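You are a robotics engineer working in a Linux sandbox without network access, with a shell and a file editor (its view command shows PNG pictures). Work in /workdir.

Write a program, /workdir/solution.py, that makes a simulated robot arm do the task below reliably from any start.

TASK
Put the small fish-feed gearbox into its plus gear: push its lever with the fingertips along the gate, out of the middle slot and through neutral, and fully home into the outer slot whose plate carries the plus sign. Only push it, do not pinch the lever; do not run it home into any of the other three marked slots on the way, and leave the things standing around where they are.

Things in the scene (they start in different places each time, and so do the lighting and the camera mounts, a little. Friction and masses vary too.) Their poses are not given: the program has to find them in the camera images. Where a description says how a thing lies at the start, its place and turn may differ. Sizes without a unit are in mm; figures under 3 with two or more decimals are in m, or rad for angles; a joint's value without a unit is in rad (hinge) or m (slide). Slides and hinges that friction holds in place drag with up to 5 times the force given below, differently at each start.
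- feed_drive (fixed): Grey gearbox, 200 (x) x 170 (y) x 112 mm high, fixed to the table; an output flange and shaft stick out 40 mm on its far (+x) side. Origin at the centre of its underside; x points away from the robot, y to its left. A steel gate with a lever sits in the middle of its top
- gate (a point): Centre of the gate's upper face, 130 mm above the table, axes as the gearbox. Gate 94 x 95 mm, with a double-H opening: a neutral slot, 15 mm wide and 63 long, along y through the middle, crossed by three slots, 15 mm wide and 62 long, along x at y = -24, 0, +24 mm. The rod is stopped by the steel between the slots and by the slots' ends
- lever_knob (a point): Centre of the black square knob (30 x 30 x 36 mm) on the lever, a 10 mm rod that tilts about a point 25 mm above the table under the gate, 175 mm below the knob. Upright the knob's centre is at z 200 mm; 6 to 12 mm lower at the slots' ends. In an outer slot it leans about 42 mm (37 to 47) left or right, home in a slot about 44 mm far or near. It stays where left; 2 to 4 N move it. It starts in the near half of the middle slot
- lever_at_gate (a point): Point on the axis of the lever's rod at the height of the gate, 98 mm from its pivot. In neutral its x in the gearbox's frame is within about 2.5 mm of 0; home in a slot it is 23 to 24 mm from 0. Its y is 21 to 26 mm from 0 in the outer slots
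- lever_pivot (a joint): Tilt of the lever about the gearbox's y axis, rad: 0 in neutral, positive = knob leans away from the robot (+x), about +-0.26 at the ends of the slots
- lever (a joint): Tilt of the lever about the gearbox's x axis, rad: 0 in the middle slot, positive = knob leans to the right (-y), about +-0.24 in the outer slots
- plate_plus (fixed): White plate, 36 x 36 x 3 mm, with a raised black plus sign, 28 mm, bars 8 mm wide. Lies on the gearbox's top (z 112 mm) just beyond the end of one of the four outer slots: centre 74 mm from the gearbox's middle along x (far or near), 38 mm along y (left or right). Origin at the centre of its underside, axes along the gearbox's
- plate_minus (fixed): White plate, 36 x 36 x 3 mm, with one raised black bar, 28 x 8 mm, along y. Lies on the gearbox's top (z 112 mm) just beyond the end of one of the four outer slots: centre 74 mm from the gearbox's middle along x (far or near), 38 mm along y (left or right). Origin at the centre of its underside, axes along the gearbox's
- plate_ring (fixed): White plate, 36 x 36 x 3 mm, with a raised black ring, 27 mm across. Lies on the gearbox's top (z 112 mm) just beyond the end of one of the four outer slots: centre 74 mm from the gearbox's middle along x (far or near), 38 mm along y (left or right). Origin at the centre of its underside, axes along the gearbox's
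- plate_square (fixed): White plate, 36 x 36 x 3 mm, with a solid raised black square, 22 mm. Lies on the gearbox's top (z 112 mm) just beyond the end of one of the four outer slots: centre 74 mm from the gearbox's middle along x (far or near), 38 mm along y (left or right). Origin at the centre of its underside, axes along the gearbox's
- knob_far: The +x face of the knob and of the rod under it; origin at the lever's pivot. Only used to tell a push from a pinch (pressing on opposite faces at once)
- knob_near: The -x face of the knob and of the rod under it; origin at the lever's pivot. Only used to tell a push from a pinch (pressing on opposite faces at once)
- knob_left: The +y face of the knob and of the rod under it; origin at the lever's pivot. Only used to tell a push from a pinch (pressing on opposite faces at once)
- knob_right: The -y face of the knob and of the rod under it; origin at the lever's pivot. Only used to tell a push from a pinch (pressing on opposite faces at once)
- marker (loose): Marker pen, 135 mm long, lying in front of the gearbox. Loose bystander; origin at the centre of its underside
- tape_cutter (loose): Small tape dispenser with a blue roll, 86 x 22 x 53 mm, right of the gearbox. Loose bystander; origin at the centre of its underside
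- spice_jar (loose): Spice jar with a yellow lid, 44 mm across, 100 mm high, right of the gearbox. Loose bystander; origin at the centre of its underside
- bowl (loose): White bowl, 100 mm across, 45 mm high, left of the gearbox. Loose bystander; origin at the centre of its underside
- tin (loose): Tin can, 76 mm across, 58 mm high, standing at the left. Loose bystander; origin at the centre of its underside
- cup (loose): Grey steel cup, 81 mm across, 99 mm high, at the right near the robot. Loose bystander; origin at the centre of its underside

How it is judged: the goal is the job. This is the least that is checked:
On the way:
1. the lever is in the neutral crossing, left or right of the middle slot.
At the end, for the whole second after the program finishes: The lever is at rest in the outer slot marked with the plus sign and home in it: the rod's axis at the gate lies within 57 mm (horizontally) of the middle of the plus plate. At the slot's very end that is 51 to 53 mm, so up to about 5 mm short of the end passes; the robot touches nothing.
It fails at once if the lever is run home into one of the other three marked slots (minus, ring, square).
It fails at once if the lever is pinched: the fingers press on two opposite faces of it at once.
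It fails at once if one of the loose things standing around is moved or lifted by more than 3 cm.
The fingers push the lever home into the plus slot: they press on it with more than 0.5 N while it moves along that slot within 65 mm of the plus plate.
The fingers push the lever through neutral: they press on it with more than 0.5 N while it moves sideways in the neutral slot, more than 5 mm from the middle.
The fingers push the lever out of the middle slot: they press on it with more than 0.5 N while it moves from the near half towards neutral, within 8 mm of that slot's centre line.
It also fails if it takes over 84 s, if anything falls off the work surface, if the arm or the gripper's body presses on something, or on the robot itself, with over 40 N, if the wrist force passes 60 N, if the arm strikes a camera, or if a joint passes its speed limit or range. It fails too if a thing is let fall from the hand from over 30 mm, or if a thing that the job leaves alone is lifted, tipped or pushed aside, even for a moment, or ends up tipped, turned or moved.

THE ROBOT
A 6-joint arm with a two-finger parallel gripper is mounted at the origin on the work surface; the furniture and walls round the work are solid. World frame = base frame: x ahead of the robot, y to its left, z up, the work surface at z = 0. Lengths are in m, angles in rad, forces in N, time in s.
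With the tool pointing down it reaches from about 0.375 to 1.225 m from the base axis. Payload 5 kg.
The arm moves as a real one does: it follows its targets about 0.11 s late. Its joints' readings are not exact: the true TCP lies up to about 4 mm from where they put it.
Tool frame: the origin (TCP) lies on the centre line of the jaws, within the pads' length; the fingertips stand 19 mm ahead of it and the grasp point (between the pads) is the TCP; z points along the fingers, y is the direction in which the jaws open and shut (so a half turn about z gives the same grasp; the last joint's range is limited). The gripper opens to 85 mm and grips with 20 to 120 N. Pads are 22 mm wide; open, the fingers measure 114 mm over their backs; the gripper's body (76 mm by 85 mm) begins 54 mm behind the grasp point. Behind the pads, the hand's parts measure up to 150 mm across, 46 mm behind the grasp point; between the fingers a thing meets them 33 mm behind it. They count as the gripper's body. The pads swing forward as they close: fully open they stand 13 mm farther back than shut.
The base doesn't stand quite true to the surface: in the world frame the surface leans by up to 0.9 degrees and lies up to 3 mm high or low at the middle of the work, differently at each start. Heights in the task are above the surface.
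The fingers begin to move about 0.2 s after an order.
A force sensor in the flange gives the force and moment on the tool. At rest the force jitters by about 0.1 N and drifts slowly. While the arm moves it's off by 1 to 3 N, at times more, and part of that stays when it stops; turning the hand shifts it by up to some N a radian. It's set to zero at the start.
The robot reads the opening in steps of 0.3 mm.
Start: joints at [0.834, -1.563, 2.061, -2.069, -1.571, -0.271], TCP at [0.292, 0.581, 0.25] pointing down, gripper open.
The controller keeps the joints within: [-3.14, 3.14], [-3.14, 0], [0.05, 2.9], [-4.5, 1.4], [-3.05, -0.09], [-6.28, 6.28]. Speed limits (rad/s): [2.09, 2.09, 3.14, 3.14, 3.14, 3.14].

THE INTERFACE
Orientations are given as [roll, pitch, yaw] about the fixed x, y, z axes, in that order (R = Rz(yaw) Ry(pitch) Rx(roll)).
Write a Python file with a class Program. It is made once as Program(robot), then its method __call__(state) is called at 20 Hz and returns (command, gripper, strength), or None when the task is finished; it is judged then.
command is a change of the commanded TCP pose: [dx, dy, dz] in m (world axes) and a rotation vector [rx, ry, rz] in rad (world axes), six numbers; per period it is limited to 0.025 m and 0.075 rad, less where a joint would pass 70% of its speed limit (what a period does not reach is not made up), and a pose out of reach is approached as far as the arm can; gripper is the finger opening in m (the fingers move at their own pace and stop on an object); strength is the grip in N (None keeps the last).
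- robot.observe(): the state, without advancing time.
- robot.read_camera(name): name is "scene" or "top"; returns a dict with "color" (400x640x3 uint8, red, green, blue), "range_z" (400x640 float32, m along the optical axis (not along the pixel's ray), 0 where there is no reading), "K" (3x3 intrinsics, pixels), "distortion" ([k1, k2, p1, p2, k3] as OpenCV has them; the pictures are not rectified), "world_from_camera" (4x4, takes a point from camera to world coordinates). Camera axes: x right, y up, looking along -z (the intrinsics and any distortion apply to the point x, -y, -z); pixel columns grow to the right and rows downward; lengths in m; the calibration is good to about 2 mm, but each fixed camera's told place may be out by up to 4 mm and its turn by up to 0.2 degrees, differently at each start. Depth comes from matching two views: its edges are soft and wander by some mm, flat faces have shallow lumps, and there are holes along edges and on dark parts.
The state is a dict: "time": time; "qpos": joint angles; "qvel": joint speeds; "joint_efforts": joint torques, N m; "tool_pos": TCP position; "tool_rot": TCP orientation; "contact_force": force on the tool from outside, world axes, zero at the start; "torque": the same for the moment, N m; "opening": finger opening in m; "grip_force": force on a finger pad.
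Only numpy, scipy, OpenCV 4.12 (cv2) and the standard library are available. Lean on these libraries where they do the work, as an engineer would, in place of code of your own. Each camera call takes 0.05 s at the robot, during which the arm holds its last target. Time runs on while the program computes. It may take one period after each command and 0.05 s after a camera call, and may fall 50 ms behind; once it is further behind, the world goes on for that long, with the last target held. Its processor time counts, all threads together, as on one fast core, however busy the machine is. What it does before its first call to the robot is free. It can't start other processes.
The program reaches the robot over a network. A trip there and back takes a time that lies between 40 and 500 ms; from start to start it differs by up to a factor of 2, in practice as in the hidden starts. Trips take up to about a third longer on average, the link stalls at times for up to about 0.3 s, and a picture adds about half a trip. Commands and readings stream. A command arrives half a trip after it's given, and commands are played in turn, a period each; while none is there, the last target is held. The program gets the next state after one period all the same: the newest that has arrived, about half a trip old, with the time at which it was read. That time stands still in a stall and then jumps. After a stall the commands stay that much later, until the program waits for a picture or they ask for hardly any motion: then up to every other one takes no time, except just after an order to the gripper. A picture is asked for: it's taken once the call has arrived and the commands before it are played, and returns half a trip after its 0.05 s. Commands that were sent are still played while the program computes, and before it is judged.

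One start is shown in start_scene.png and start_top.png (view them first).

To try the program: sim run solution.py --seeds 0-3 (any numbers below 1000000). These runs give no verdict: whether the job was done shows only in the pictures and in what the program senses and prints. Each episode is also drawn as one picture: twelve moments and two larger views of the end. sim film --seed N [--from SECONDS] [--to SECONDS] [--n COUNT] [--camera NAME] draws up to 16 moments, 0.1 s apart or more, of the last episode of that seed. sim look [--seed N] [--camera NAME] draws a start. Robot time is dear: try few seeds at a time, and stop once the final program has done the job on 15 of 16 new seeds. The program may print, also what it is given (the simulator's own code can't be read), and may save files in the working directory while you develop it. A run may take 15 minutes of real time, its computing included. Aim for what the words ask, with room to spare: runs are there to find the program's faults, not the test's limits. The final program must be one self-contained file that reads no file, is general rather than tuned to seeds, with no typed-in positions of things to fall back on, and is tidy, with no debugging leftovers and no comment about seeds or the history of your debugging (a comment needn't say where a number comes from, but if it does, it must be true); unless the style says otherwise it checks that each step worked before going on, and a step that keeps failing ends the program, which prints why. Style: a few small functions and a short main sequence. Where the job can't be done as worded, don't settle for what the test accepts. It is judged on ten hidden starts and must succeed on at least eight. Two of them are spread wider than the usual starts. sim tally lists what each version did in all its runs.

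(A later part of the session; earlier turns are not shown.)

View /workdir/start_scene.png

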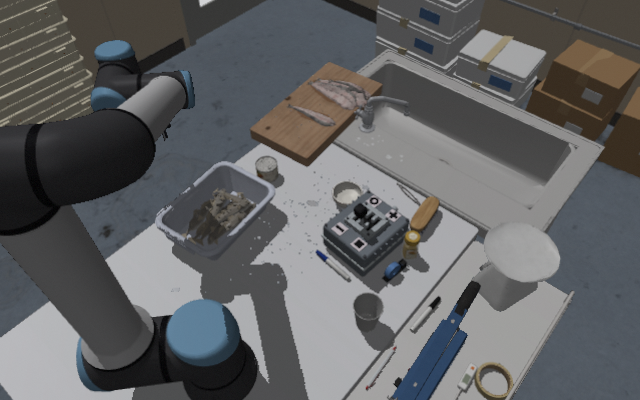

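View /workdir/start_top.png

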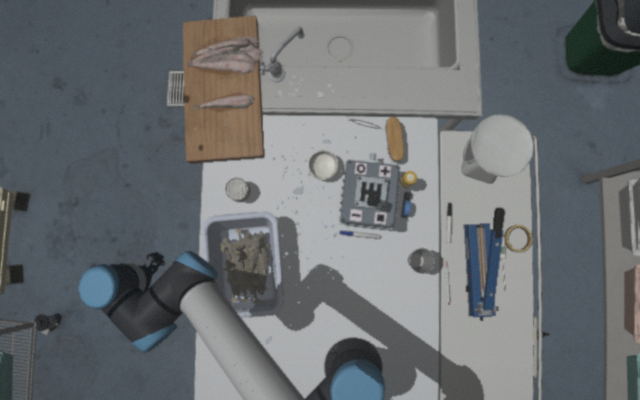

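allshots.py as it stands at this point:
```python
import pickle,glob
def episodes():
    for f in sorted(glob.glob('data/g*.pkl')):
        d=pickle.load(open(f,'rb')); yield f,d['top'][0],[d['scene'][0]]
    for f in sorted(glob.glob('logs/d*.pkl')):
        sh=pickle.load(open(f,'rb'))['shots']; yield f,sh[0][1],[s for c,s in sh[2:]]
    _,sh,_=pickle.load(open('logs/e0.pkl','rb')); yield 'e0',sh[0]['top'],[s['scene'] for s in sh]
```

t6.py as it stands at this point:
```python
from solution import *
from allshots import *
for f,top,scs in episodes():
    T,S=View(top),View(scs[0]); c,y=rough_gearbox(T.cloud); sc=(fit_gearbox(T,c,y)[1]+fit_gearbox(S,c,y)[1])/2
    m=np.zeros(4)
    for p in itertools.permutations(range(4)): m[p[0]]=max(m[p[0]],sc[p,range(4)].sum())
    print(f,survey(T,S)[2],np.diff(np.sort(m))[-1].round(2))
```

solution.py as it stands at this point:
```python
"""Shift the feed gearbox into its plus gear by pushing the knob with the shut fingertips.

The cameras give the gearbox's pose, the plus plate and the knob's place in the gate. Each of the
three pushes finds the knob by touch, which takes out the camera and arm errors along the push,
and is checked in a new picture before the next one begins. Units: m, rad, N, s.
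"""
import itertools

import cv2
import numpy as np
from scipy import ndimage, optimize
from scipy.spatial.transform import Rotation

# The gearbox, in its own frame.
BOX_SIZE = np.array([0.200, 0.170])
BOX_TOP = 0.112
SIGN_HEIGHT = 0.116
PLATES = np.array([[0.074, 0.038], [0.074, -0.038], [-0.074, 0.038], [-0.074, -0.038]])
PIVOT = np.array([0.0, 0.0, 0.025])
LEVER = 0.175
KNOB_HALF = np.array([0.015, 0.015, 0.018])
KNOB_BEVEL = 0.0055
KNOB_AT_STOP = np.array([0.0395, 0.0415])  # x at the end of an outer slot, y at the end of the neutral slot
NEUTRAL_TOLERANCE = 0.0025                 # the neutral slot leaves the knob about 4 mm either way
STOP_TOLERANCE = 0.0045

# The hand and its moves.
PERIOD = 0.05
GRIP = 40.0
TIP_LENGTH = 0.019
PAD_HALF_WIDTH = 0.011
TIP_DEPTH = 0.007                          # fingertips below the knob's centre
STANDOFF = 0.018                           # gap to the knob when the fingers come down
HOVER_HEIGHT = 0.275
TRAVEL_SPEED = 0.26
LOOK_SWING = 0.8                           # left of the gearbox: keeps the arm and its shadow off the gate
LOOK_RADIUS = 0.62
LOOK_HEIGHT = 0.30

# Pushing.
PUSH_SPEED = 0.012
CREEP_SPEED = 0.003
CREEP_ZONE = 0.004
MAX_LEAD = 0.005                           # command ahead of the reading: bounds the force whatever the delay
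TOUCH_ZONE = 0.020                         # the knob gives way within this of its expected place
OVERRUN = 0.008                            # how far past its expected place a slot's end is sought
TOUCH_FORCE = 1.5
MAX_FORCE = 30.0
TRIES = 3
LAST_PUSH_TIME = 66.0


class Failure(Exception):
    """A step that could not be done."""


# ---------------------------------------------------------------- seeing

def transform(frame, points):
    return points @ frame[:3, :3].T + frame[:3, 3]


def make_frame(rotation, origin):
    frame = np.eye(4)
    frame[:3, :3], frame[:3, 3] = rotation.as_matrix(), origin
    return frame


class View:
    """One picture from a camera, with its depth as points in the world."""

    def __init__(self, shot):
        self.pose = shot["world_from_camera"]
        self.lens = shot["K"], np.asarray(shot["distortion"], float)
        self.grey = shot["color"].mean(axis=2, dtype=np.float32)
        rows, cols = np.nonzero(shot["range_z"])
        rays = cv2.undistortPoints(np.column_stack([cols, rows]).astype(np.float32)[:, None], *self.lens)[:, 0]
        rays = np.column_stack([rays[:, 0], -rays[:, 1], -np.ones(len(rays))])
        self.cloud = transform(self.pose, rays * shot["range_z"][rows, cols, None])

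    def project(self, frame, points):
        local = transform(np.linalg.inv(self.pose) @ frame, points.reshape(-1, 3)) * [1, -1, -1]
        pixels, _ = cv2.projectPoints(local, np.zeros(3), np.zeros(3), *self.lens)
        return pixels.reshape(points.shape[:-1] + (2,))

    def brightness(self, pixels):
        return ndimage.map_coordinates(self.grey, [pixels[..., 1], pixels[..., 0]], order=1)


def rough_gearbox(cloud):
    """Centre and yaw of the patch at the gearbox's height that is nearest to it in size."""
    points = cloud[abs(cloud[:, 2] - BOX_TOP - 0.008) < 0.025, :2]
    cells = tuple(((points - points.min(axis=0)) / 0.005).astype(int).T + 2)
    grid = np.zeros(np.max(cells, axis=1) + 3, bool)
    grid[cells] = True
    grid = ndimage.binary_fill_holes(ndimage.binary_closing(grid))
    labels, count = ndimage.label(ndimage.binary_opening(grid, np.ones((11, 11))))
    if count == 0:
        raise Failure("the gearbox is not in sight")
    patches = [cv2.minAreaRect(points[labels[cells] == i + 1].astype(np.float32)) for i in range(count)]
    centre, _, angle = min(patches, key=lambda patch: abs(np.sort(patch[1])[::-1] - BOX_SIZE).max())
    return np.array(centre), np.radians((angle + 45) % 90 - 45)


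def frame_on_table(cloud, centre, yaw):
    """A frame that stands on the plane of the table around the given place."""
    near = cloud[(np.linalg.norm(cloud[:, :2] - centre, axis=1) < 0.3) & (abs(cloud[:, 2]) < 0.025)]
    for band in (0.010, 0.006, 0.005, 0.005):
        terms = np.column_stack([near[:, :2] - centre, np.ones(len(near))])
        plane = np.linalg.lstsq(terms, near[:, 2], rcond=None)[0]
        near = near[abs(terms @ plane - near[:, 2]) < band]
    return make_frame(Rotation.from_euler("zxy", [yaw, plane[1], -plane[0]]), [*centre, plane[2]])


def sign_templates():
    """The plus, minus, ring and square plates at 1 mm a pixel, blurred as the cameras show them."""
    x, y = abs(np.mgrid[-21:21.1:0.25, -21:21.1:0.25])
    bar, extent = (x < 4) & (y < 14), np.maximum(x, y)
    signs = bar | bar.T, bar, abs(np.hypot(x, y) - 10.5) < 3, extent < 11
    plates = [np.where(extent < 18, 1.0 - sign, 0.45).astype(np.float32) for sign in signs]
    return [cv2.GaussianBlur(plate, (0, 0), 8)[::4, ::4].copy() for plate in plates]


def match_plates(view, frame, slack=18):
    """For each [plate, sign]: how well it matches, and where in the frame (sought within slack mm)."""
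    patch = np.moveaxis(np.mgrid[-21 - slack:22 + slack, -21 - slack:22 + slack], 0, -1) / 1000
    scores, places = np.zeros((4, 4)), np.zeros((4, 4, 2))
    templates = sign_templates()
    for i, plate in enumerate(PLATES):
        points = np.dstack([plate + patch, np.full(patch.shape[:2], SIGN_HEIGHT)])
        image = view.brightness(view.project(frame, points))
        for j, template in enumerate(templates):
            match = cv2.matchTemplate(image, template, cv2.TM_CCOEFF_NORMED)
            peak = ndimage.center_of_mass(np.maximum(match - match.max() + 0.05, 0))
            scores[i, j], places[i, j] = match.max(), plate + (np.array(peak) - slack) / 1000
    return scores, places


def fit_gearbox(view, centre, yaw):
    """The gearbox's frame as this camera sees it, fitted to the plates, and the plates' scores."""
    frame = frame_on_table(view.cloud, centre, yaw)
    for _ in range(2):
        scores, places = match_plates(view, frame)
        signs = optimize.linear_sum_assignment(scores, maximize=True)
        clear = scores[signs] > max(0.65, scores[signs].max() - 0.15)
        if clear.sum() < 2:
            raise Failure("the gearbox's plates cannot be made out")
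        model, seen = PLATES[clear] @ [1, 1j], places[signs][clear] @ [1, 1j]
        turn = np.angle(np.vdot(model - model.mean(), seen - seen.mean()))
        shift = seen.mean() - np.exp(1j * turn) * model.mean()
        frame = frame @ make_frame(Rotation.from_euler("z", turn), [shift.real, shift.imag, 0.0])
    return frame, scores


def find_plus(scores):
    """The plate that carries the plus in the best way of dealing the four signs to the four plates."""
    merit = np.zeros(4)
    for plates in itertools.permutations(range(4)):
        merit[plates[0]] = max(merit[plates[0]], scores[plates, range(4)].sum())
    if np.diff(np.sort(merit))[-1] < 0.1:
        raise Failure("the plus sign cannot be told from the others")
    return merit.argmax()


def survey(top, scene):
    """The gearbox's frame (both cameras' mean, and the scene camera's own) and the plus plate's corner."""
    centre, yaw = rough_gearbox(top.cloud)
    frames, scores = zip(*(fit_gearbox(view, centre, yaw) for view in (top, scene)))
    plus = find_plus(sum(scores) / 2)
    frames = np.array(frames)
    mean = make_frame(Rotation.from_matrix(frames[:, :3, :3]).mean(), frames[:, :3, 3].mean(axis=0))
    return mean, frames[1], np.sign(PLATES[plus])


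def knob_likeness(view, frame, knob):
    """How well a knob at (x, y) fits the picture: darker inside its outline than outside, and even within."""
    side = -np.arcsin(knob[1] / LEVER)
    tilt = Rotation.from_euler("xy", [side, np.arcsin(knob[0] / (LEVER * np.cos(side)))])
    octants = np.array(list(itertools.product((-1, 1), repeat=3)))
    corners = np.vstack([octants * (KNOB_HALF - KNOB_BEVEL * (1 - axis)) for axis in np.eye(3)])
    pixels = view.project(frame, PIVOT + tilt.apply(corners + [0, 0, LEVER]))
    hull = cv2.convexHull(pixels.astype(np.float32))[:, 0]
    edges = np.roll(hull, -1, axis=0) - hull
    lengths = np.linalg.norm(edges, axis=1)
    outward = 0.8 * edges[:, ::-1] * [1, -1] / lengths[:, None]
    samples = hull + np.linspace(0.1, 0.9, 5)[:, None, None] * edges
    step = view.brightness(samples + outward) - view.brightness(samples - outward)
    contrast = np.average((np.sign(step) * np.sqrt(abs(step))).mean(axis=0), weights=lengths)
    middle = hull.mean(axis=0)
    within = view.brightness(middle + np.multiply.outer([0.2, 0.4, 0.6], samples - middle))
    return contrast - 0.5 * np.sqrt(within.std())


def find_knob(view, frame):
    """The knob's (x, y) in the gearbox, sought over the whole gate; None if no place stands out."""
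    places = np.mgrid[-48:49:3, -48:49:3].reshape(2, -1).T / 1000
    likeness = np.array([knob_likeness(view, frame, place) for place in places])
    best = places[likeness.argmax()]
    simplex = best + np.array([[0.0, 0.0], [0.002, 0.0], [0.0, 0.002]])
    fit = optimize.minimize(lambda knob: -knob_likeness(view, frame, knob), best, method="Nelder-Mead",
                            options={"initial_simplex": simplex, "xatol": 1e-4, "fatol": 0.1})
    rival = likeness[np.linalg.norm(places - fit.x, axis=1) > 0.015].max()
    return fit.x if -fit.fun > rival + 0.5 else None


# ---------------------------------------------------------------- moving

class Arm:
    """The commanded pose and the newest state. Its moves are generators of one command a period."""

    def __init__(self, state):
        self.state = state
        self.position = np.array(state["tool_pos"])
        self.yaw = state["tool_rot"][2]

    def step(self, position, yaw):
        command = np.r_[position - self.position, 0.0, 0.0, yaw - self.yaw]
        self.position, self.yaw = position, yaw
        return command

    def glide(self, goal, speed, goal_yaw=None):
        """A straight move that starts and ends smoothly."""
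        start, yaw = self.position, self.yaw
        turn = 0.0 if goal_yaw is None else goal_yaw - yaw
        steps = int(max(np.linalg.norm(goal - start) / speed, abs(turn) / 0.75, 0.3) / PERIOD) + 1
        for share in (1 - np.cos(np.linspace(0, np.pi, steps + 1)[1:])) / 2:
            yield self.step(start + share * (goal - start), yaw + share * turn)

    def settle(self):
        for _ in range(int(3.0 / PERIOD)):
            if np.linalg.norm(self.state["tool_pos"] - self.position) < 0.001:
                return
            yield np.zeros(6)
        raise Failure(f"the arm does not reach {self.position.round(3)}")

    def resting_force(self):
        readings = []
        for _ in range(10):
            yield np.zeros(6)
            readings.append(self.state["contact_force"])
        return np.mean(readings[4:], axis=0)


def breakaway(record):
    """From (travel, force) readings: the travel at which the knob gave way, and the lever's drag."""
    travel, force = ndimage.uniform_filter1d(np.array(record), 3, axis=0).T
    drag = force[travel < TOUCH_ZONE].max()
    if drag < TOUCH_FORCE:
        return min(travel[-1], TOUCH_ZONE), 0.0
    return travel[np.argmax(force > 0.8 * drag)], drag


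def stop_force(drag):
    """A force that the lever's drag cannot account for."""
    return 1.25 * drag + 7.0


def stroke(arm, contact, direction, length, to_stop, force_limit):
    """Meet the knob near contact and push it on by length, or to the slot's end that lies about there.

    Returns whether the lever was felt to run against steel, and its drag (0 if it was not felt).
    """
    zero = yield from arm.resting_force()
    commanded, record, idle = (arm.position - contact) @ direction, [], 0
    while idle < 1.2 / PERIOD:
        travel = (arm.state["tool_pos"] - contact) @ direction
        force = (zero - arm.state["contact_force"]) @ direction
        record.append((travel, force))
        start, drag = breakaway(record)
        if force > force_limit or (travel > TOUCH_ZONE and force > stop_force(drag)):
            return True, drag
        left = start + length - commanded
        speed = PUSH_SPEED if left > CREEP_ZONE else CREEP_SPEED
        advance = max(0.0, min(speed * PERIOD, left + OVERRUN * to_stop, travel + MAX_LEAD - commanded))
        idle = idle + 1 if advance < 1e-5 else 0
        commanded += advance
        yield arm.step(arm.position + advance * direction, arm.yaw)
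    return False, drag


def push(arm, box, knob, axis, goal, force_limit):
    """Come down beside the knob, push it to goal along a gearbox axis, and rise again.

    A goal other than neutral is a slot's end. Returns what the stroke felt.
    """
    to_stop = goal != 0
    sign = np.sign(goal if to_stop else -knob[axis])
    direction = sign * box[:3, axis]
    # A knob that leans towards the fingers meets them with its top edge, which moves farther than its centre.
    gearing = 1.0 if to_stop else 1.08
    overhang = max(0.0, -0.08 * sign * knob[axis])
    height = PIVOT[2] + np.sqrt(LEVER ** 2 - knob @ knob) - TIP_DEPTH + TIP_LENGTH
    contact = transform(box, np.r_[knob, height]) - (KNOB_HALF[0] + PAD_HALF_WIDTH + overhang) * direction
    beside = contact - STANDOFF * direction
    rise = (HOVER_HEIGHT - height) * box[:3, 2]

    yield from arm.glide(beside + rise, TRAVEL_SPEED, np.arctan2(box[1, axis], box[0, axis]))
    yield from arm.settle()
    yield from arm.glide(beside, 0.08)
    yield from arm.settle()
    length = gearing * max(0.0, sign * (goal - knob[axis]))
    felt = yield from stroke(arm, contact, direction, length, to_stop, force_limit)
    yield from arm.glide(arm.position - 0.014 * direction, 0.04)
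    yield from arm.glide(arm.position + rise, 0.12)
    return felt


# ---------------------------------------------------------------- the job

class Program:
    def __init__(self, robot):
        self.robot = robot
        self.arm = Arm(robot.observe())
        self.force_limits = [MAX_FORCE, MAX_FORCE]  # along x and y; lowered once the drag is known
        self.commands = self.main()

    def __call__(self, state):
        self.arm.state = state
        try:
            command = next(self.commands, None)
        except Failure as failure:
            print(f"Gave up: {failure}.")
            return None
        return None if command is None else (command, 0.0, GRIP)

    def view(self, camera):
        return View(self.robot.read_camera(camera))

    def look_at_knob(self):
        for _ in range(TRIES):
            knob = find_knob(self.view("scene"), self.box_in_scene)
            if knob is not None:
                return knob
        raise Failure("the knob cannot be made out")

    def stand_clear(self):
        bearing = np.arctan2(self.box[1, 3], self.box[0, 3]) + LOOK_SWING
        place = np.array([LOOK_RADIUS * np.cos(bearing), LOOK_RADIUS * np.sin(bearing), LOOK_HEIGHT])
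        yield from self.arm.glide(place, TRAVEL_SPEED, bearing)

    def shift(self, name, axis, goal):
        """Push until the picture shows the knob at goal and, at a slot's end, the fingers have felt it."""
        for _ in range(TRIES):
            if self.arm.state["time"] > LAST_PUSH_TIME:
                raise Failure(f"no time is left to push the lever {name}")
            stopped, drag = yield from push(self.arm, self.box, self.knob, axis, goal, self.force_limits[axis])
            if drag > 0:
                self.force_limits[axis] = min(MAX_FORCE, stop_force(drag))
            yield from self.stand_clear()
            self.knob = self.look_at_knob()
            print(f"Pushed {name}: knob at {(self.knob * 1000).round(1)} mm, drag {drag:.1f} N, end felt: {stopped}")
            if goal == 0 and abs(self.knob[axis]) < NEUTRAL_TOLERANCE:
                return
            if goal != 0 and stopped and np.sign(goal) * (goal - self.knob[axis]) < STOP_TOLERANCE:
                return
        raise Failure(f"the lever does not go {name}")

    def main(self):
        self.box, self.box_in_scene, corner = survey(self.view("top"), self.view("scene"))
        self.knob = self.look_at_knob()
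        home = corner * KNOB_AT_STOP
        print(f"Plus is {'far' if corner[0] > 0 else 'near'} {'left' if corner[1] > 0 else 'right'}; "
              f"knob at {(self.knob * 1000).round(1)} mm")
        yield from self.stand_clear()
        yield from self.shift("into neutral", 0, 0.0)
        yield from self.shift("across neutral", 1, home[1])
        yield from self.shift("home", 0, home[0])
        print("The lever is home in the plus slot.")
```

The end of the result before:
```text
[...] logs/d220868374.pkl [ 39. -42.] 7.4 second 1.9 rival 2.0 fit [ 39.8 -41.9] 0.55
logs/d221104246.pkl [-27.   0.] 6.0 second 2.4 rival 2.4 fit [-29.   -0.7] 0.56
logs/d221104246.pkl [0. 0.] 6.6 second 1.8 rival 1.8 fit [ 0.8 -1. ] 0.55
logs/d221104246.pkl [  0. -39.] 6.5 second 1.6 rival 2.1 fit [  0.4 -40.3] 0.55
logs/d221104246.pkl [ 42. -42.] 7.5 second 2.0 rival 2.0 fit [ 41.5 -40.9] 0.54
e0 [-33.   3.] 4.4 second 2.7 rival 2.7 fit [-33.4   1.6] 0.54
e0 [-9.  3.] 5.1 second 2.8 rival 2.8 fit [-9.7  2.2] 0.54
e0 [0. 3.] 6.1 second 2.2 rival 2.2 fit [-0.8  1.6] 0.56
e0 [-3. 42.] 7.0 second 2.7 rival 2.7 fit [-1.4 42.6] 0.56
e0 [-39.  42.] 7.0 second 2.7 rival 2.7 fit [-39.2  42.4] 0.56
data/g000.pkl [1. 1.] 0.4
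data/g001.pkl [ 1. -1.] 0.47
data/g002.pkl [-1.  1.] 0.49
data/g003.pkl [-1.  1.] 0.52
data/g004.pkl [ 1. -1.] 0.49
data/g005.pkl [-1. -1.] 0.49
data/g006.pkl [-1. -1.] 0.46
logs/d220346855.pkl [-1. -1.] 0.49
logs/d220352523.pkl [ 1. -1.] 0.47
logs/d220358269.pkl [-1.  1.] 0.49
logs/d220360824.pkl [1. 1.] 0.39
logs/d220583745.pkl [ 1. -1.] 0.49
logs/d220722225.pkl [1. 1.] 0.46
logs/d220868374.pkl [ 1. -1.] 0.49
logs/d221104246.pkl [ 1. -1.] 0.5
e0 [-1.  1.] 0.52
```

```bash
cd /workdir; python3 - <<'E'
s=open('solution.py').read()
def rep(a,b):
    global s
    assert s.count(a)==1,a
    s=s.replace(a,b)
rep(s[s.index("def find_knob("):s.index("# ---------------------------------------------------------------- moving")],
'''def rough_knob(view, frame):
    """Where the line of sight to the points above the gate passes the knob's height; None without any."""
    to_box = np.linalg.inv(frame)
    points, eye = transform(to_box, view.cloud), (to_box @ view.pose)[:3, 3]
    upright = PIVOT + [0, 0, LEVER]
    points = points[(abs(points - upright) < [0.09, 0.09, 0.04]).all(axis=1)]
    if len(points) < 10:
        return None
    ray = np.median(points, axis=0) - eye
    return (eye + ray * (upright[2] - eye[2]) / ray[2])[:2]


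def find_knob(view, frame):
    """The knob's (x, y) in the gearbox, from depth and then from its outline; None if it is unclear."""
    rough = rough_knob(view, frame)
    if rough is None:
        return None
    places = rough + np.mgrid[-15:16:3, -15:16:3].reshape(2, -1).T / 1000
    best = max(places, key=lambda place: knob_likeness(view, frame, place))
    simplex = best + np.array([[0.0, 0.0], [0.002, 0.0], [0.0, 0.002]])
    fit = optimize.minimize(lambda knob: -knob_likeness(view, frame, knob), best, method="Nelder-Mead",
                            options={"initial_simplex": simplex, "xatol": 1e-4, "fatol": 0.1})
    return fit.x if -fit.fun > 2.0 else None


''')
open('solution.py','w').write(s)
E
cat > t7.py <<'E'
from solution import *
from allshots import *
np.set_printoptions(precision=1,suppress=True)
for f,top,scs in episodes():
    T=View(top); c,y=rough_gearbox(T.cloud); F,_=fit_gearbox(View(scs[0]),c,y)
    for s in scs:
        V=View(s); r=rough_knob(V,F); k=find_knob(V,F)
        P=r+np.mgrid[-15:16:3,-15:16:3].reshape(2,-1).T/1000
        riv=max(knob_likeness(V,F,p) for p in P if np.linalg.norm(p-k)>.012)
        print(f,k*1e3,'rough err',(r-k)*1e3,round(knob_likeness(V,F,k),1),round(riv,1))
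E
OMP_NUM_THREADS=1 python3 t7.py
```

```text
data/g000.pkl [-30.6  -1.8] rough err [-0.3 -0.5] 5.3 1.8
data/g001.pkl [-19.5  -0.1] rough err [ 0.3 -1. ] 6.4 1.4
data/g002.pkl [-25.2   1.1] rough err [-4.2 -2.4] 5.8 2.2
data/g003.pkl [-33.4   1.6] rough err [-2.8  0.4] 4.7 0.5
data/g004.pkl [-24.9   1.9] rough err [-7.9 -4. ] 6.1 1.6
data/g005.pkl [-19.6   2.4] rough err [-4.6 -1.1] 6.4 0.5
data/g006.pkl [-25.7   2.3] rough err [-0.8 -2.3] 5.6 1.5
logs/d220346855.pkl [-19.7   2.1] rough err [-0.9  0.2] 6.4 0.7
logs/d220346855.pkl [-0.9  2.5] rough err [3.5 2. ] 7.1 0.8
logs/d220346855.pkl [ -1.  -41.7] rough err [-4.5  4.6] 5.8 1.5
logs/d220346855.pkl [-38.1 -41.2] rough err [-7.6 -3.3] 3.9 0.5
logs/d220352523.pkl [-19.6   0. ] rough err [-1.4 -1.3] 6.4 1.2
logs/d220352523.pkl [-1.4  0.7] rough err [0.4 3.3] 6.2 0.2
logs/d220352523.pkl [ -0.7 -40.6] rough err [-0.9  8.3] 5.2 0.9
logs/d220352523.pkl [ 39.9 -40.3] rough err [-8.6 -7.6] 8.0 2.5
logs/d220358269.pkl [-25.2   1.1] rough err [-4.5 -3.4] 5.8 2.0
logs/d220358269.pkl [-0.3  0.4] rough err [-1.1  1.8] 7.1 1.6
logs/d220358269.pkl [-0.9 41.2] rough err [-4.8 -4.1] 7.4 2.4
logs/d220358269.pkl [-39.6  41.8] rough err [-5.5 -7.6] 7.6 2.4
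logs/d220360824.pkl [-30.6  -1.5] rough err [-1.8  0.3] 5.4 1.8
logs/d220360824.pkl [ 1.2 -1.4] rough err [-4.6  3. ] 7.4 1.5
logs/d220360824.pkl [ 0.4 40.5] rough err [-12.6  -6.9] 7.1 1.9
logs/d220360824.pkl [37.3 40. ] rough err [-16.3  -7.6] 7.8 2.3
logs/d220583745.pkl [-36.4   0.9] rough err [ 0.5 -2.8] 5.4 1.2
logs/d220583745.pkl [8.1 0.9] rough err [-3.4 -2.2] 6.5 1.9
logs/d220583745.pkl [0.3 0.9] rough err [-0.8 -3.2] 5.8 2.0
logs/d220583745.pkl [  1.  -32.9] rough err [-2.5 -0. ] 5.3 1.3
logs/d220583745.pkl [ -0.1 -43.2] rough err [-3.8 -4.3] 6.6 1.6
logs/d220583745.pkl [ 39.5 -42.8] rough err [-11.1  -5.9] 7.4 2.1
logs/d220722225.pkl [-26.3   2.6] rough err [-3.  -2.9] 5.9 1.4
logs/d220722225.pkl [-5.5  2.2] rough err [-5.5 -2.8] 6.7 1.6
logs/d220722225.pkl [-0.5  2.3] rough err [-4.5  0.3] 6.6 0.3
logs/d220722225.pkl [-0.5 41.4] rough err [-3.1 -4.1] 6.8 3.5
logs/d220722225.pkl [41.5 41.7] rough err [-10.2  -4.4] 7.8 4.0
logs/d220722225.pkl [42.7 41.4] rough err [-11.9 -10.1] 7.9 3.4
logs/d220868374.pkl [-36.4   0.9] rough err [ 0.5 -2.8] 5.4 1.2
logs/d220868374.pkl [-0.4  0.3] rough err [-1.3 -1.2] 5.8 2.1
logs/d220868374.pkl [  0.4 -32.9] rough err [-3.2 -1.8] 5.4 1.5
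logs/d220868374.pkl [ -0.5 -42.8] rough err [-2.4 -3.3] 6.5 2.0
logs/d220868374.pkl [ 39.7 -41.9] rough err [-9.5 -8.2] 7.4 3.3
logs/d220868374.pkl [ 39.8 -41.9] rough err [-9.2 -6.5] 7.5 3.4
logs/d221104246.pkl [-28.9  -0.8] rough err [ 0.4 -0.2] 6.1 0.2
logs/d221104246.pkl [ 0.9 -0.9] rough err [-7.6  0.6] 6.8 0.1
logs/d221104246.pkl [  0.4 -40.4] rough err [-11.6   3.1] 6.8 1.6
logs/d221104246.pkl [ 41.5 -40.9] rough err [-14.8  -4.9] 7.9 1.3
e0 [-33.4   1.6] rough err [-0.9 -3. ] 4.7 0.8
e0 [-9.6  2.2] rough err [-1.8 -0.6] 5.1 0.8
e0 [-0.7  1.6] rough err [-5.4  1. ] 6.4 0.5
e0 [-1.4 42.5] rough err [-3.6 -3.2] 7.3 1.5
e0 [-39.2  42.4] rough err [-8.9 -8. ] 7.0 0.3
```

```bash
cd /workdir; python3 - <<'E'
s=open('solution.py').read()
def rep(a,b):
    global s
    assert s.count(a)==1,a
    s=s.replace(a,b)
rep(s[s.index("def rough_knob("):s.index("def find_knob(")],
'''def knob_height(knob):
    return PIVOT[2] + np.sqrt(LEVER ** 2 - knob @ knob)


def rough_knob(view, frame):
    """Where the line of sight to the points above the gate meets the knob's arc; None without any."""
    to_box = np.linalg.inv(frame)
    points, eye = transform(to_box, view.cloud), (to_box @ view.pose)[:3, 3]
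    points = points[(abs(points - PIVOT - [0, 0, LEVER]) < [0.09, 0.09, 0.035]).all(axis=1)]
    if len(points) < 10:
        return None
    ray, knob = np.median(points, axis=0) - eye, np.zeros(2)
    for _ in range(3):
        knob = np.clip((eye + ray * (knob_height(knob) - eye[2]) / ray[2])[:2], -0.045, 0.045)
    return knob


''')
rep("height = PIVOT[2] + np.sqrt(LEVER ** 2 - knob @ knob) - TIP_DEPTH","height = knob_height(knob) - TIP_DEPTH")
rep("    return fit.x if -fit.fun > 2.0 else None","    return fit.x if -fit.fun > 2.5 else None")
open('solution.py','w').write(s)
E
OMP_NUM_THREADS=1 python3 t7.py | sed 's/[][]/ /g' | awk '{e=sqrt($6^2+$7^2); if(e>m)m=e; s+=e; if(!l||$8<l)l=$8; d=$8-$9; if(!k||d<k)k=d} END{print NR,"max rough err",m,"mean",s/NR,"min score",l,"min lead",k}'
sim run solution.py --seeds 101-102 | grep -v drawn
```

```text
50 max rough err 13.3701 mean 3.83891 min score 3.9 min lead 3.1
seed 101: ran (41.53 s, 0.38 s of it while the program computed)
  peaks (forces smoothed over 0.04 s; joint_speed as a share of its limit): {'wrist_N': 18.42, 'joint_speed': 0.47}
  printed:
    Plus is far right; knob at [-29.   -0.6] mm
    Pushed into neutral: knob at [ 0.6 -0.8] mm, drag 4.9 N, end felt: False
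    Pushed across neutral: knob at [  0.2 -40.3] mm, drag 6.9 N, end felt: True
    Pushed home: knob at [ 41.4 -40.9] mm, drag 3.9 N, end felt: True
    The lever is home in the plus slot.
seed 102: ran (43.33 s, 0.43 s of it while the program computed)
  peaks (forces smoothed over 0.04 s; joint_speed as a share of its limit): {'wrist_N': 18.71, 'joint_speed': 0.45}
  printed:
    Plus is near right; knob at [-25.8   2.6] mm
    Pushed into neutral: knob at [0.3 3.1] mm, drag 4.4 N, end felt: False
    Pushed across neutral: knob at [ -0.2 -42.5] mm, drag 3.4 N, end felt: True
    Pushed home: knob at [-39.2 -42.3] mm, drag 5.0 N, end felt: True
    The lever is home in the plus slot.
2 run
```

```bash
cd /workdir; python3 - <<'E'
s=open('solution.py').read()
def rep(a,b):
    global s
    assert s.count(a)==1,a
    s=s.replace(a,b)
rep("np.ones((11, 11))","np.ones((15, 15))")
rep("STOP_TOLERANCE = 0.0045\n","STOP_TOLERANCE = 0.0045\nSLOT_PLAY = 0.010                          # the most the knob can shift across a slot\n")
rep("""            self.knob = self.look_at_knob()
            print(""","""            before, self.knob = self.knob, self.look_at_knob()
            print(""")
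rep("""            if goal == 0 and abs""","""            if abs(self.knob - before)[1 - axis] > SLOT_PLAY:
                raise Failure("the knob is seen off the line of the push")
            if goal == 0 and abs""")
open('solution.py','w').write(s)
E
OMP_NUM_THREADS=1 python3 t6.py | awk '{printf "%s ",$NF}'; echo; sim run solution.py --seeds 200-207 | grep -v drawn | sed 's/peaks.*limit)://' | grep -v printed
```

```text
0.4 0.47 0.48 0.52 0.49 0.49 0.46 0.49 0.47 
seed 200: ran (42.33 s, 0.33 s of it while the program computed)
   {'wrist_N': 21.9, 'joint_speed': 0.41}
    Plus is near left; knob at [-20.2  -0.2] mm
    Pushed into neutral: knob at [-0.4 -0.2] mm, drag 7.3 N, end felt: False
    Pushed across neutral: knob at [-1.  42.2] mm, drag 6.9 N, end felt: True
    Pushed home: knob at [-38.7  42.4] mm, drag 6.6 N, end felt: True
    The lever is home in the plus slot.
seed 201: ran (44.63 s, 0.69 s of it while the program computed)
   {'wrist_N': 17.52, 'joint_speed': 0.48}
    Plus is far right; knob at [-36.4   0.8] mm
    Pushed into neutral: knob at [0.  0.5] mm, drag 6.2 N, end felt: False
    Pushed across neutral: knob at [  0.5 -41.6] mm, drag 5.1 N, end felt: True
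    Pushed home: knob at [ 39.7 -41.9] mm, drag 5.4 N, end felt: True
    The lever is home in the plus slot.
seed 202: ran (41.78 s, 0.28 s of it while the program computed)
   {'wrist_N': 20.85, 'joint_speed': 0.48}
    Plus is near right; knob at [-29.2   2.9] mm
    Pushed into neutral: knob at [0.2 2.5] mm, drag 7.8 N, end felt: False
    Pushed across neutral: knob at [  0.8 -40.5] mm, drag 7.0 N, end felt: True
    Pushed home: knob at [-37.7 -40.5] mm, drag 6.6 N, end felt: True
    The lever is home in the plus slot.
seed 203: ran (40.92 s, 0.66 s of it while the program computed)
   {'wrist_N': 17.27, 'joint_speed': 0.38}
    Plus is far left; knob at [-23.4  -0.5] mm
    Pushed into neutral: knob at [0.2 0.6] mm, drag 5.4 N, end felt: False
    Pushed across neutral: knob at [ 0.1 42.9] mm, drag 5.9 N, end felt: True
    Pushed home: knob at [41.3 42.7] mm, drag 4.7 N, end felt: True
    The lever is home in the plus slot.
seed 204: ran (43.16 s, 0.46 s of it while the program computed)
   {'wrist_N': 19.11, 'joint_speed': 0.39}
    Plus is near left; knob at [-24.8   0.4] mm
    Pushed into neutral: knob at [0.1 0.3] mm, drag 5.2 N, end felt: False
    Pushed across neutral: knob at [-0.7 41.8] mm, drag 6.8 N, end felt: True
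    Pushed home: knob at [-40.5  42.2] mm, drag 4.4 N, end felt: True
    The lever is home in the plus slot.
seed 205: ran (43.29 s, 0.5 s of it while the program computed)
   {'wrist_N': 17.82, 'joint_speed': 0.47}
    Plus is far right; knob at [-30.4   0.9] mm
    Pushed into neutral: knob at [0.5 1.7] mm, drag 6.4 N, end felt: False
    Pushed across neutral: knob at [  0.2 -40.9] mm, drag 6.6 N, end felt: True
    Pushed home: knob at [ 39.9 -40.3] mm, drag 5.6 N, end felt: True
    The lever is home in the plus slot.
seed 206: ran (42.46 s, 0.58 s of it while the program computed)
   {'wrist_N': 23.98, 'joint_speed': 0.42}
    Plus is near right; knob at [-34.4   2.9] mm
    Pushed into neutral: knob at [-0.9  2.2] mm, drag 8.4 N, end felt: False
    Pushed across neutral: knob at [ -1. -42.] mm, drag 4.5 N, end felt: True
    Pushed home: knob at [-37.7 -42.6] mm, drag 7.3 N, end felt: True
    The lever is home in the plus slot.
seed 207: ran (43.6 s, 0.38 s of it while the program computed)
   {'wrist_N': 18.13, 'joint_speed': 0.45}
    Plus is near left; knob at [-29.6   1.3] mm
    Pushed into neutral: knob at [-0.2  1. ] mm, drag 3.9 N, end felt: False
    Pushed across neutral: knob at [-0.3 42.6] mm, drag 5.6 N, end felt: True
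    Pushed home: knob at [-40.6  42.6] mm, drag 3.6 N, end felt: True
    The lever is home in the plus slot.
8 run
Traceback (most recent call last):
  File "/workdir/t6.py", line 4, in <module>
    T,S=View(top),View(scs[0]); c,y=rough_gearbox(T.cloud); sc=(fit_gearbox(T,c,y)[1]+fit_gearbox(S,c,y)[1])/2
                                                                                      ~~~~~~~~~~~^^^^^^^
  File "/workdir/solution.py", line 148, in fit_gearbox
    raise Failure("the gearbox's plates cannot be made out")
solution.Failure: the gearbox's plates cannot be made out
```

```bash
cd /workdir; cat > t8.py <<'E'
from solution import *
from allshots import *
np.set_printoptions(precision=1,suppress=True)
ims=[]
for f,top,scs in episodes():
    cloud=View(top).cloud
    points = cloud[abs(cloud[:, 2] - BOX_TOP - 0.008) < 0.025, :2]
    cells = tuple(((points - points.min(axis=0)) / 0.005).astype(int).T + 2)
    grid = np.zeros(np.max(cells, axis=1) + 3, bool); grid[cells] = True
    g = ndimage.binary_fill_holes(ndimage.binary_closing(grid))
    for k in (11,15):
        labels, count = ndimage.label(ndimage.binary_opening(g, np.ones((k, k))))
        print(f,k,[np.round(np.hstack(cv2.minAreaRect((points[labels[cells] == i + 1]*1e3).astype(np.float32)))).tolist() for i in range(count)])
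    c=((np.array([.55,.05])-points.min(0))/.005).astype(int)
    im=(grid*80+g*60+(labels>0)*110).astype(np.uint8); im=np.pad(im,60)[c[0]+10:c[0]+110,c[1]+10:c[1]+110]
    ims.append(cv2.resize(im[::-1,::-1],None,fx=3,fy=3,interpolation=0))
ims+=[ims[0]*0]*2
cv2.imwrite('a.png',np.vstack([np.hstack(ims[i:i+6]) for i in (0,6,12)]))
E
python3 t8.py
```

View /workdir/a.png

```text
data/g000.pkl 11 [[583.0, 125.0, 196.0, 171.0, 14.0]]
data/g000.pkl 15 [[583.0, 125.0, 196.0, 171.0, 14.0]]
data/g001.pkl 11 [[574.0, -38.0, 168.0, 201.0, 77.0]]
data/g001.pkl 15 [[574.0, -38.0, 167.0, 200.0, 79.0]]
data/g002.pkl 11 [[546.0, 43.0, 170.0, 202.0, 76.0]]
data/g002.pkl 15 [[546.0, 41.0, 169.0, 189.0, 90.0]]
data/g003.pkl 11 [[506.0, -44.0, 195.0, 159.0, 0.0]]
data/g003.pkl 15 [[506.0, -46.0, 195.0, 155.0, 0.0]]
data/g004.pkl 11 [[582.0, 78.0, 171.0, 193.0, 77.0]]
data/g004.pkl 15 [[582.0, 78.0, 171.0, 193.0, 77.0]]
data/g005.pkl 11 [[506.0, 94.0, 162.0, 198.0, 86.0]]
data/g005.pkl 15 [[507.0, 94.0, 163.0, 195.0, 89.0]]
data/g006.pkl 11 [[556.0, -40.0, 162.0, 196.0, 85.0]]
data/g006.pkl 15 [[557.0, -40.0, 162.0, 195.0, 85.0]]
logs/d220346855.pkl 11 [[506.0, 94.0, 162.0, 198.0, 86.0]]
logs/d220346855.pkl 15 [[507.0, 94.0, 163.0, 195.0, 89.0]]
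logs/d220352523.pkl 11 [[574.0, -38.0, 168.0, 201.0, 77.0]]
logs/d220352523.pkl 15 [[574.0, -38.0, 167.0, 200.0, 79.0]]
logs/d220358269.pkl 11 [[546.0, 43.0, 170.0, 202.0, 76.0]]
logs/d220358269.pkl 15 [[546.0, 41.0, 169.0, 189.0, 90.0]]
logs/d220360824.pkl 11 [[583.0, 125.0, 196.0, 171.0, 14.0]]
logs/d220360824.pkl 15 [[583.0, 125.0, 196.0, 171.0, 14.0]]
logs/d220583745.pkl 11 [[595.0, 52.0, 164.0, 197.0, 88.0]]
logs/d220583745.pkl 15 [[593.0, 49.0, 164.0, 190.0, 89.0]]
logs/d220722225.pkl 11 [[523.0, 68.0, 168.0, 196.0, 81.0]]
logs/d220722225.pkl 15 [[523.0, 70.0, 165.0, 196.0, 82.0]]
logs/d220868374.pkl 11 [[595.0, 52.0, 164.0, 197.0, 88.0]]
logs/d220868374.pkl 15 [[593.0, 49.0, 164.0, 190.0, 89.0]]
logs/d221104246.pkl 11 [[555.0, -20.0, 172.0, 198.0, 88.0]]
logs/d221104246.pkl 15 [[556.0, -23.0, 167.0, 195.0, 88.0]]
e0 11 [[506.0, -44.0, 195.0, 159.0, 0.0]]
e0 15 [[506.0, -46.0, 195.0, 155.0, 0.0]]
```

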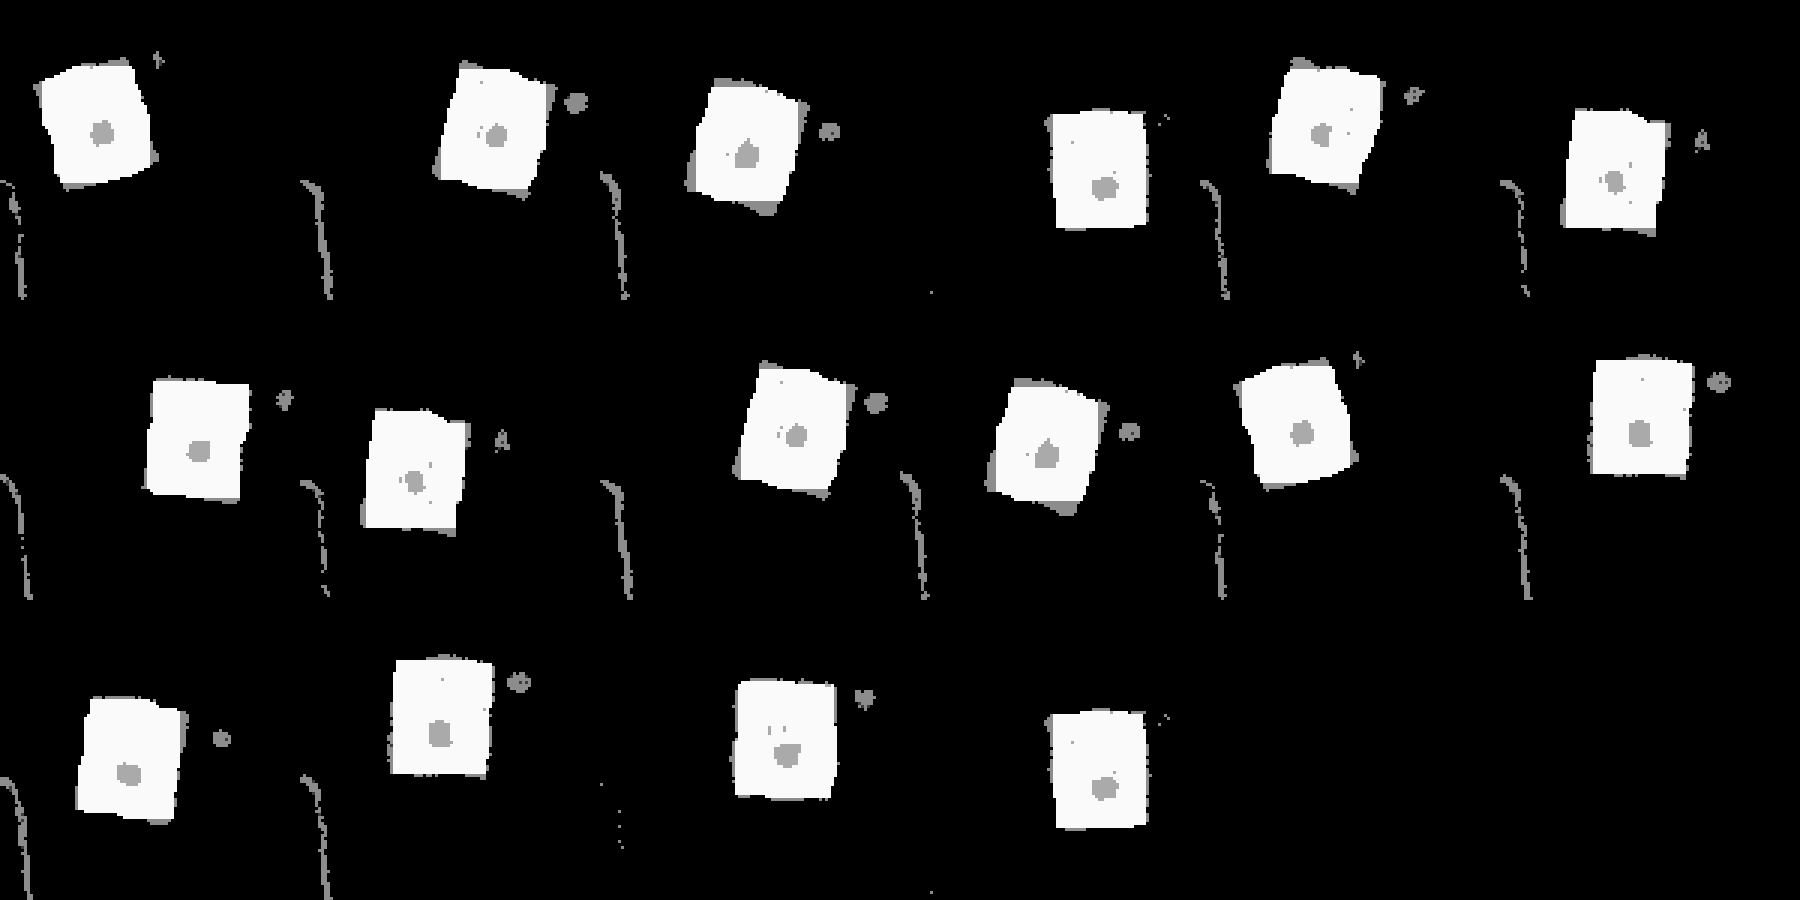

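```bash
cd /workdir; python3 - <<'E'
s=open('solution.py').read()
def rep(a,b):
    global s
    assert s.count(a)==1,a
    s=s.replace(a,b)
rep(s[s.index("def rough_gearbox("):s.index("def frame_on_table(")],
'''def rough_gearbox(cloud, cell=0.005):
    """Centre and yaw of the patch at the gearbox's height that is nearest to it in area."""
    points = cloud[abs(cloud[:, 2] - BOX_TOP - 0.008) < 0.025, :2]
    corner = points.min(axis=0) - 2 * cell
    cells = np.round((points - corner) / cell).astype(int)
    grid = np.zeros(cells.max(axis=0) + 3, bool)
    grid[tuple(cells.T)] = True
    grid = ndimage.binary_fill_holes(ndimage.binary_closing(grid))
    disc = cv2.getStructuringElement(cv2.MORPH_ELLIPSE, (13, 13))
    labels, count = ndimage.label(ndimage.binary_opening(grid, disc))
    if count == 0:
        raise Failure("the gearbox is not in sight")
    patches = [corner + cell * np.argwhere(labels == i + 1) for i in range(count)]
    centre = min(patches, key=lambda patch: abs(len(patch) * cell ** 2 - BOX_SIZE.prod())).mean(axis=0)
    yaws = np.radians(np.arange(-60, 61))
    turned = np.outer(np.exp(-1j * yaws), (corner + cell * np.argwhere(grid) - centre) @ [1, 1j])
    covered = ((abs(turned.real) < BOX_SIZE[0] / 2) & (abs(turned.imag) < BOX_SIZE[1] / 2)).sum(axis=1)
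    return centre, yaws[ndimage.gaussian_filter1d(covered.astype(float), 4).argmax()]


''')
open('solution.py','w').write(s)
E
cat > t9.py <<'E'
from solution import *
from allshots import *
np.set_printoptions(precision=1,suppress=True)
yaw=lambda F:np.degrees(np.arctan2(F[1,0],F[0,0]))
for f,top,scs in episodes():
    out=[]; ref=None
    for a in (0,-25,-10,10,25):
        G=make_frame(Rotation.from_euler('z',a,degrees=True),[0,0,0])
        T,S=[View(dict(s,world_from_camera=G@s['world_from_camera'])) for s in (top,scs[0])]
        c,y=rough_gearbox(T.cloud); b,bs,co=survey(T,S); k=find_knob(S,bs)
        if ref is None: ref=b,co,k
        assert (co==ref[1]).all() and abs(k-ref[2]).max()<.001 and abs(yaw(b)-a-yaw(ref[0]))<.3,(k,ref)
        out.append('%.0fmm/%.0fdeg'%(np.linalg.norm(c-bs[:2,3])*1e3,np.degrees(y)-yaw(b)))
    # capture range of the plate fit
    bad=0
    for dy in (-6,6):
        for dc in ((.006,0),(-.006,0),(0,.006),(0,-.006)):
            try:
                F,_=fit_gearbox(S,c+dc,y+np.radians(dy)); bad+=np.linalg.norm(F[:3,3]-bs[:3,3])>.001
            except Failure: bad+=1
    print(f,*out,'bad when perturbed:',bad)
E
OMP_NUM_THREADS=1 python3 t9.py
```

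```text
data/g000.pkl 6mm/1deg 6mm/-0deg 4mm/0deg 5mm/-0deg 5mm/1deg bad when perturbed: 0
data/g001.pkl 9mm/-0deg 10mm/-0deg 10mm/-0deg 9mm/-1deg 9mm/-1deg bad when perturbed: 0
data/g002.pkl 10mm/-0deg 11mm/-0deg 11mm/-1deg 10mm/-0deg 11mm/-0deg bad when perturbed: 0
data/g003.pkl 2mm/0deg 2mm/1deg 2mm/1deg 1mm/1deg 2mm/1deg bad when perturbed: 0
data/g004.pkl 5mm/-0deg 4mm/-0deg 4mm/-0deg 4mm/-0deg 4mm/-0deg bad when perturbed: 0
data/g005.pkl 1mm/0deg 2mm/-1deg 2mm/0deg 1mm/-1deg 3mm/0deg bad when perturbed: 0
data/g006.pkl 4mm/1deg 4mm/0deg 5mm/0deg 4mm/0deg 5mm/0deg bad when perturbed: 0
logs/d220346855.pkl 1mm/0deg 2mm/-1deg 2mm/0deg 1mm/-1deg 3mm/0deg bad when perturbed: 0
logs/d220352523.pkl 9mm/-0deg 10mm/-0deg 10mm/-0deg 10mm/-1deg 9mm/-1deg bad when perturbed: 0
logs/d220358269.pkl 10mm/-0deg 11mm/-0deg 11mm/-1deg 10mm/-0deg 11mm/-0deg bad when perturbed: 0
logs/d220360824.pkl 5mm/0deg 5mm/-1deg 4mm/0deg 4mm/-1deg 4mm/0deg bad when perturbed: 0
logs/d220583745.pkl 5mm/1deg 6mm/1deg 5mm/1deg 5mm/1deg 5mm/1deg bad when perturbed: 0
logs/d220722225.pkl 7mm/-1deg 6mm/0deg 7mm/-1deg 7mm/-1deg 7mm/-1deg bad when perturbed: 0
logs/d220868374.pkl 5mm/1deg 6mm/1deg 5mm/1deg 5mm/1deg 5mm/1deg bad when perturbed: 0
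logs/d221104246.pkl 5mm/-1deg 5mm/-1deg 5mm/-1deg 5mm/-2deg 5mm/-2deg bad when perturbed: 0
e0 2mm/0deg 2mm/1deg 2mm/1deg 1mm/1deg 2mm/1deg bad when perturbed: 0
```

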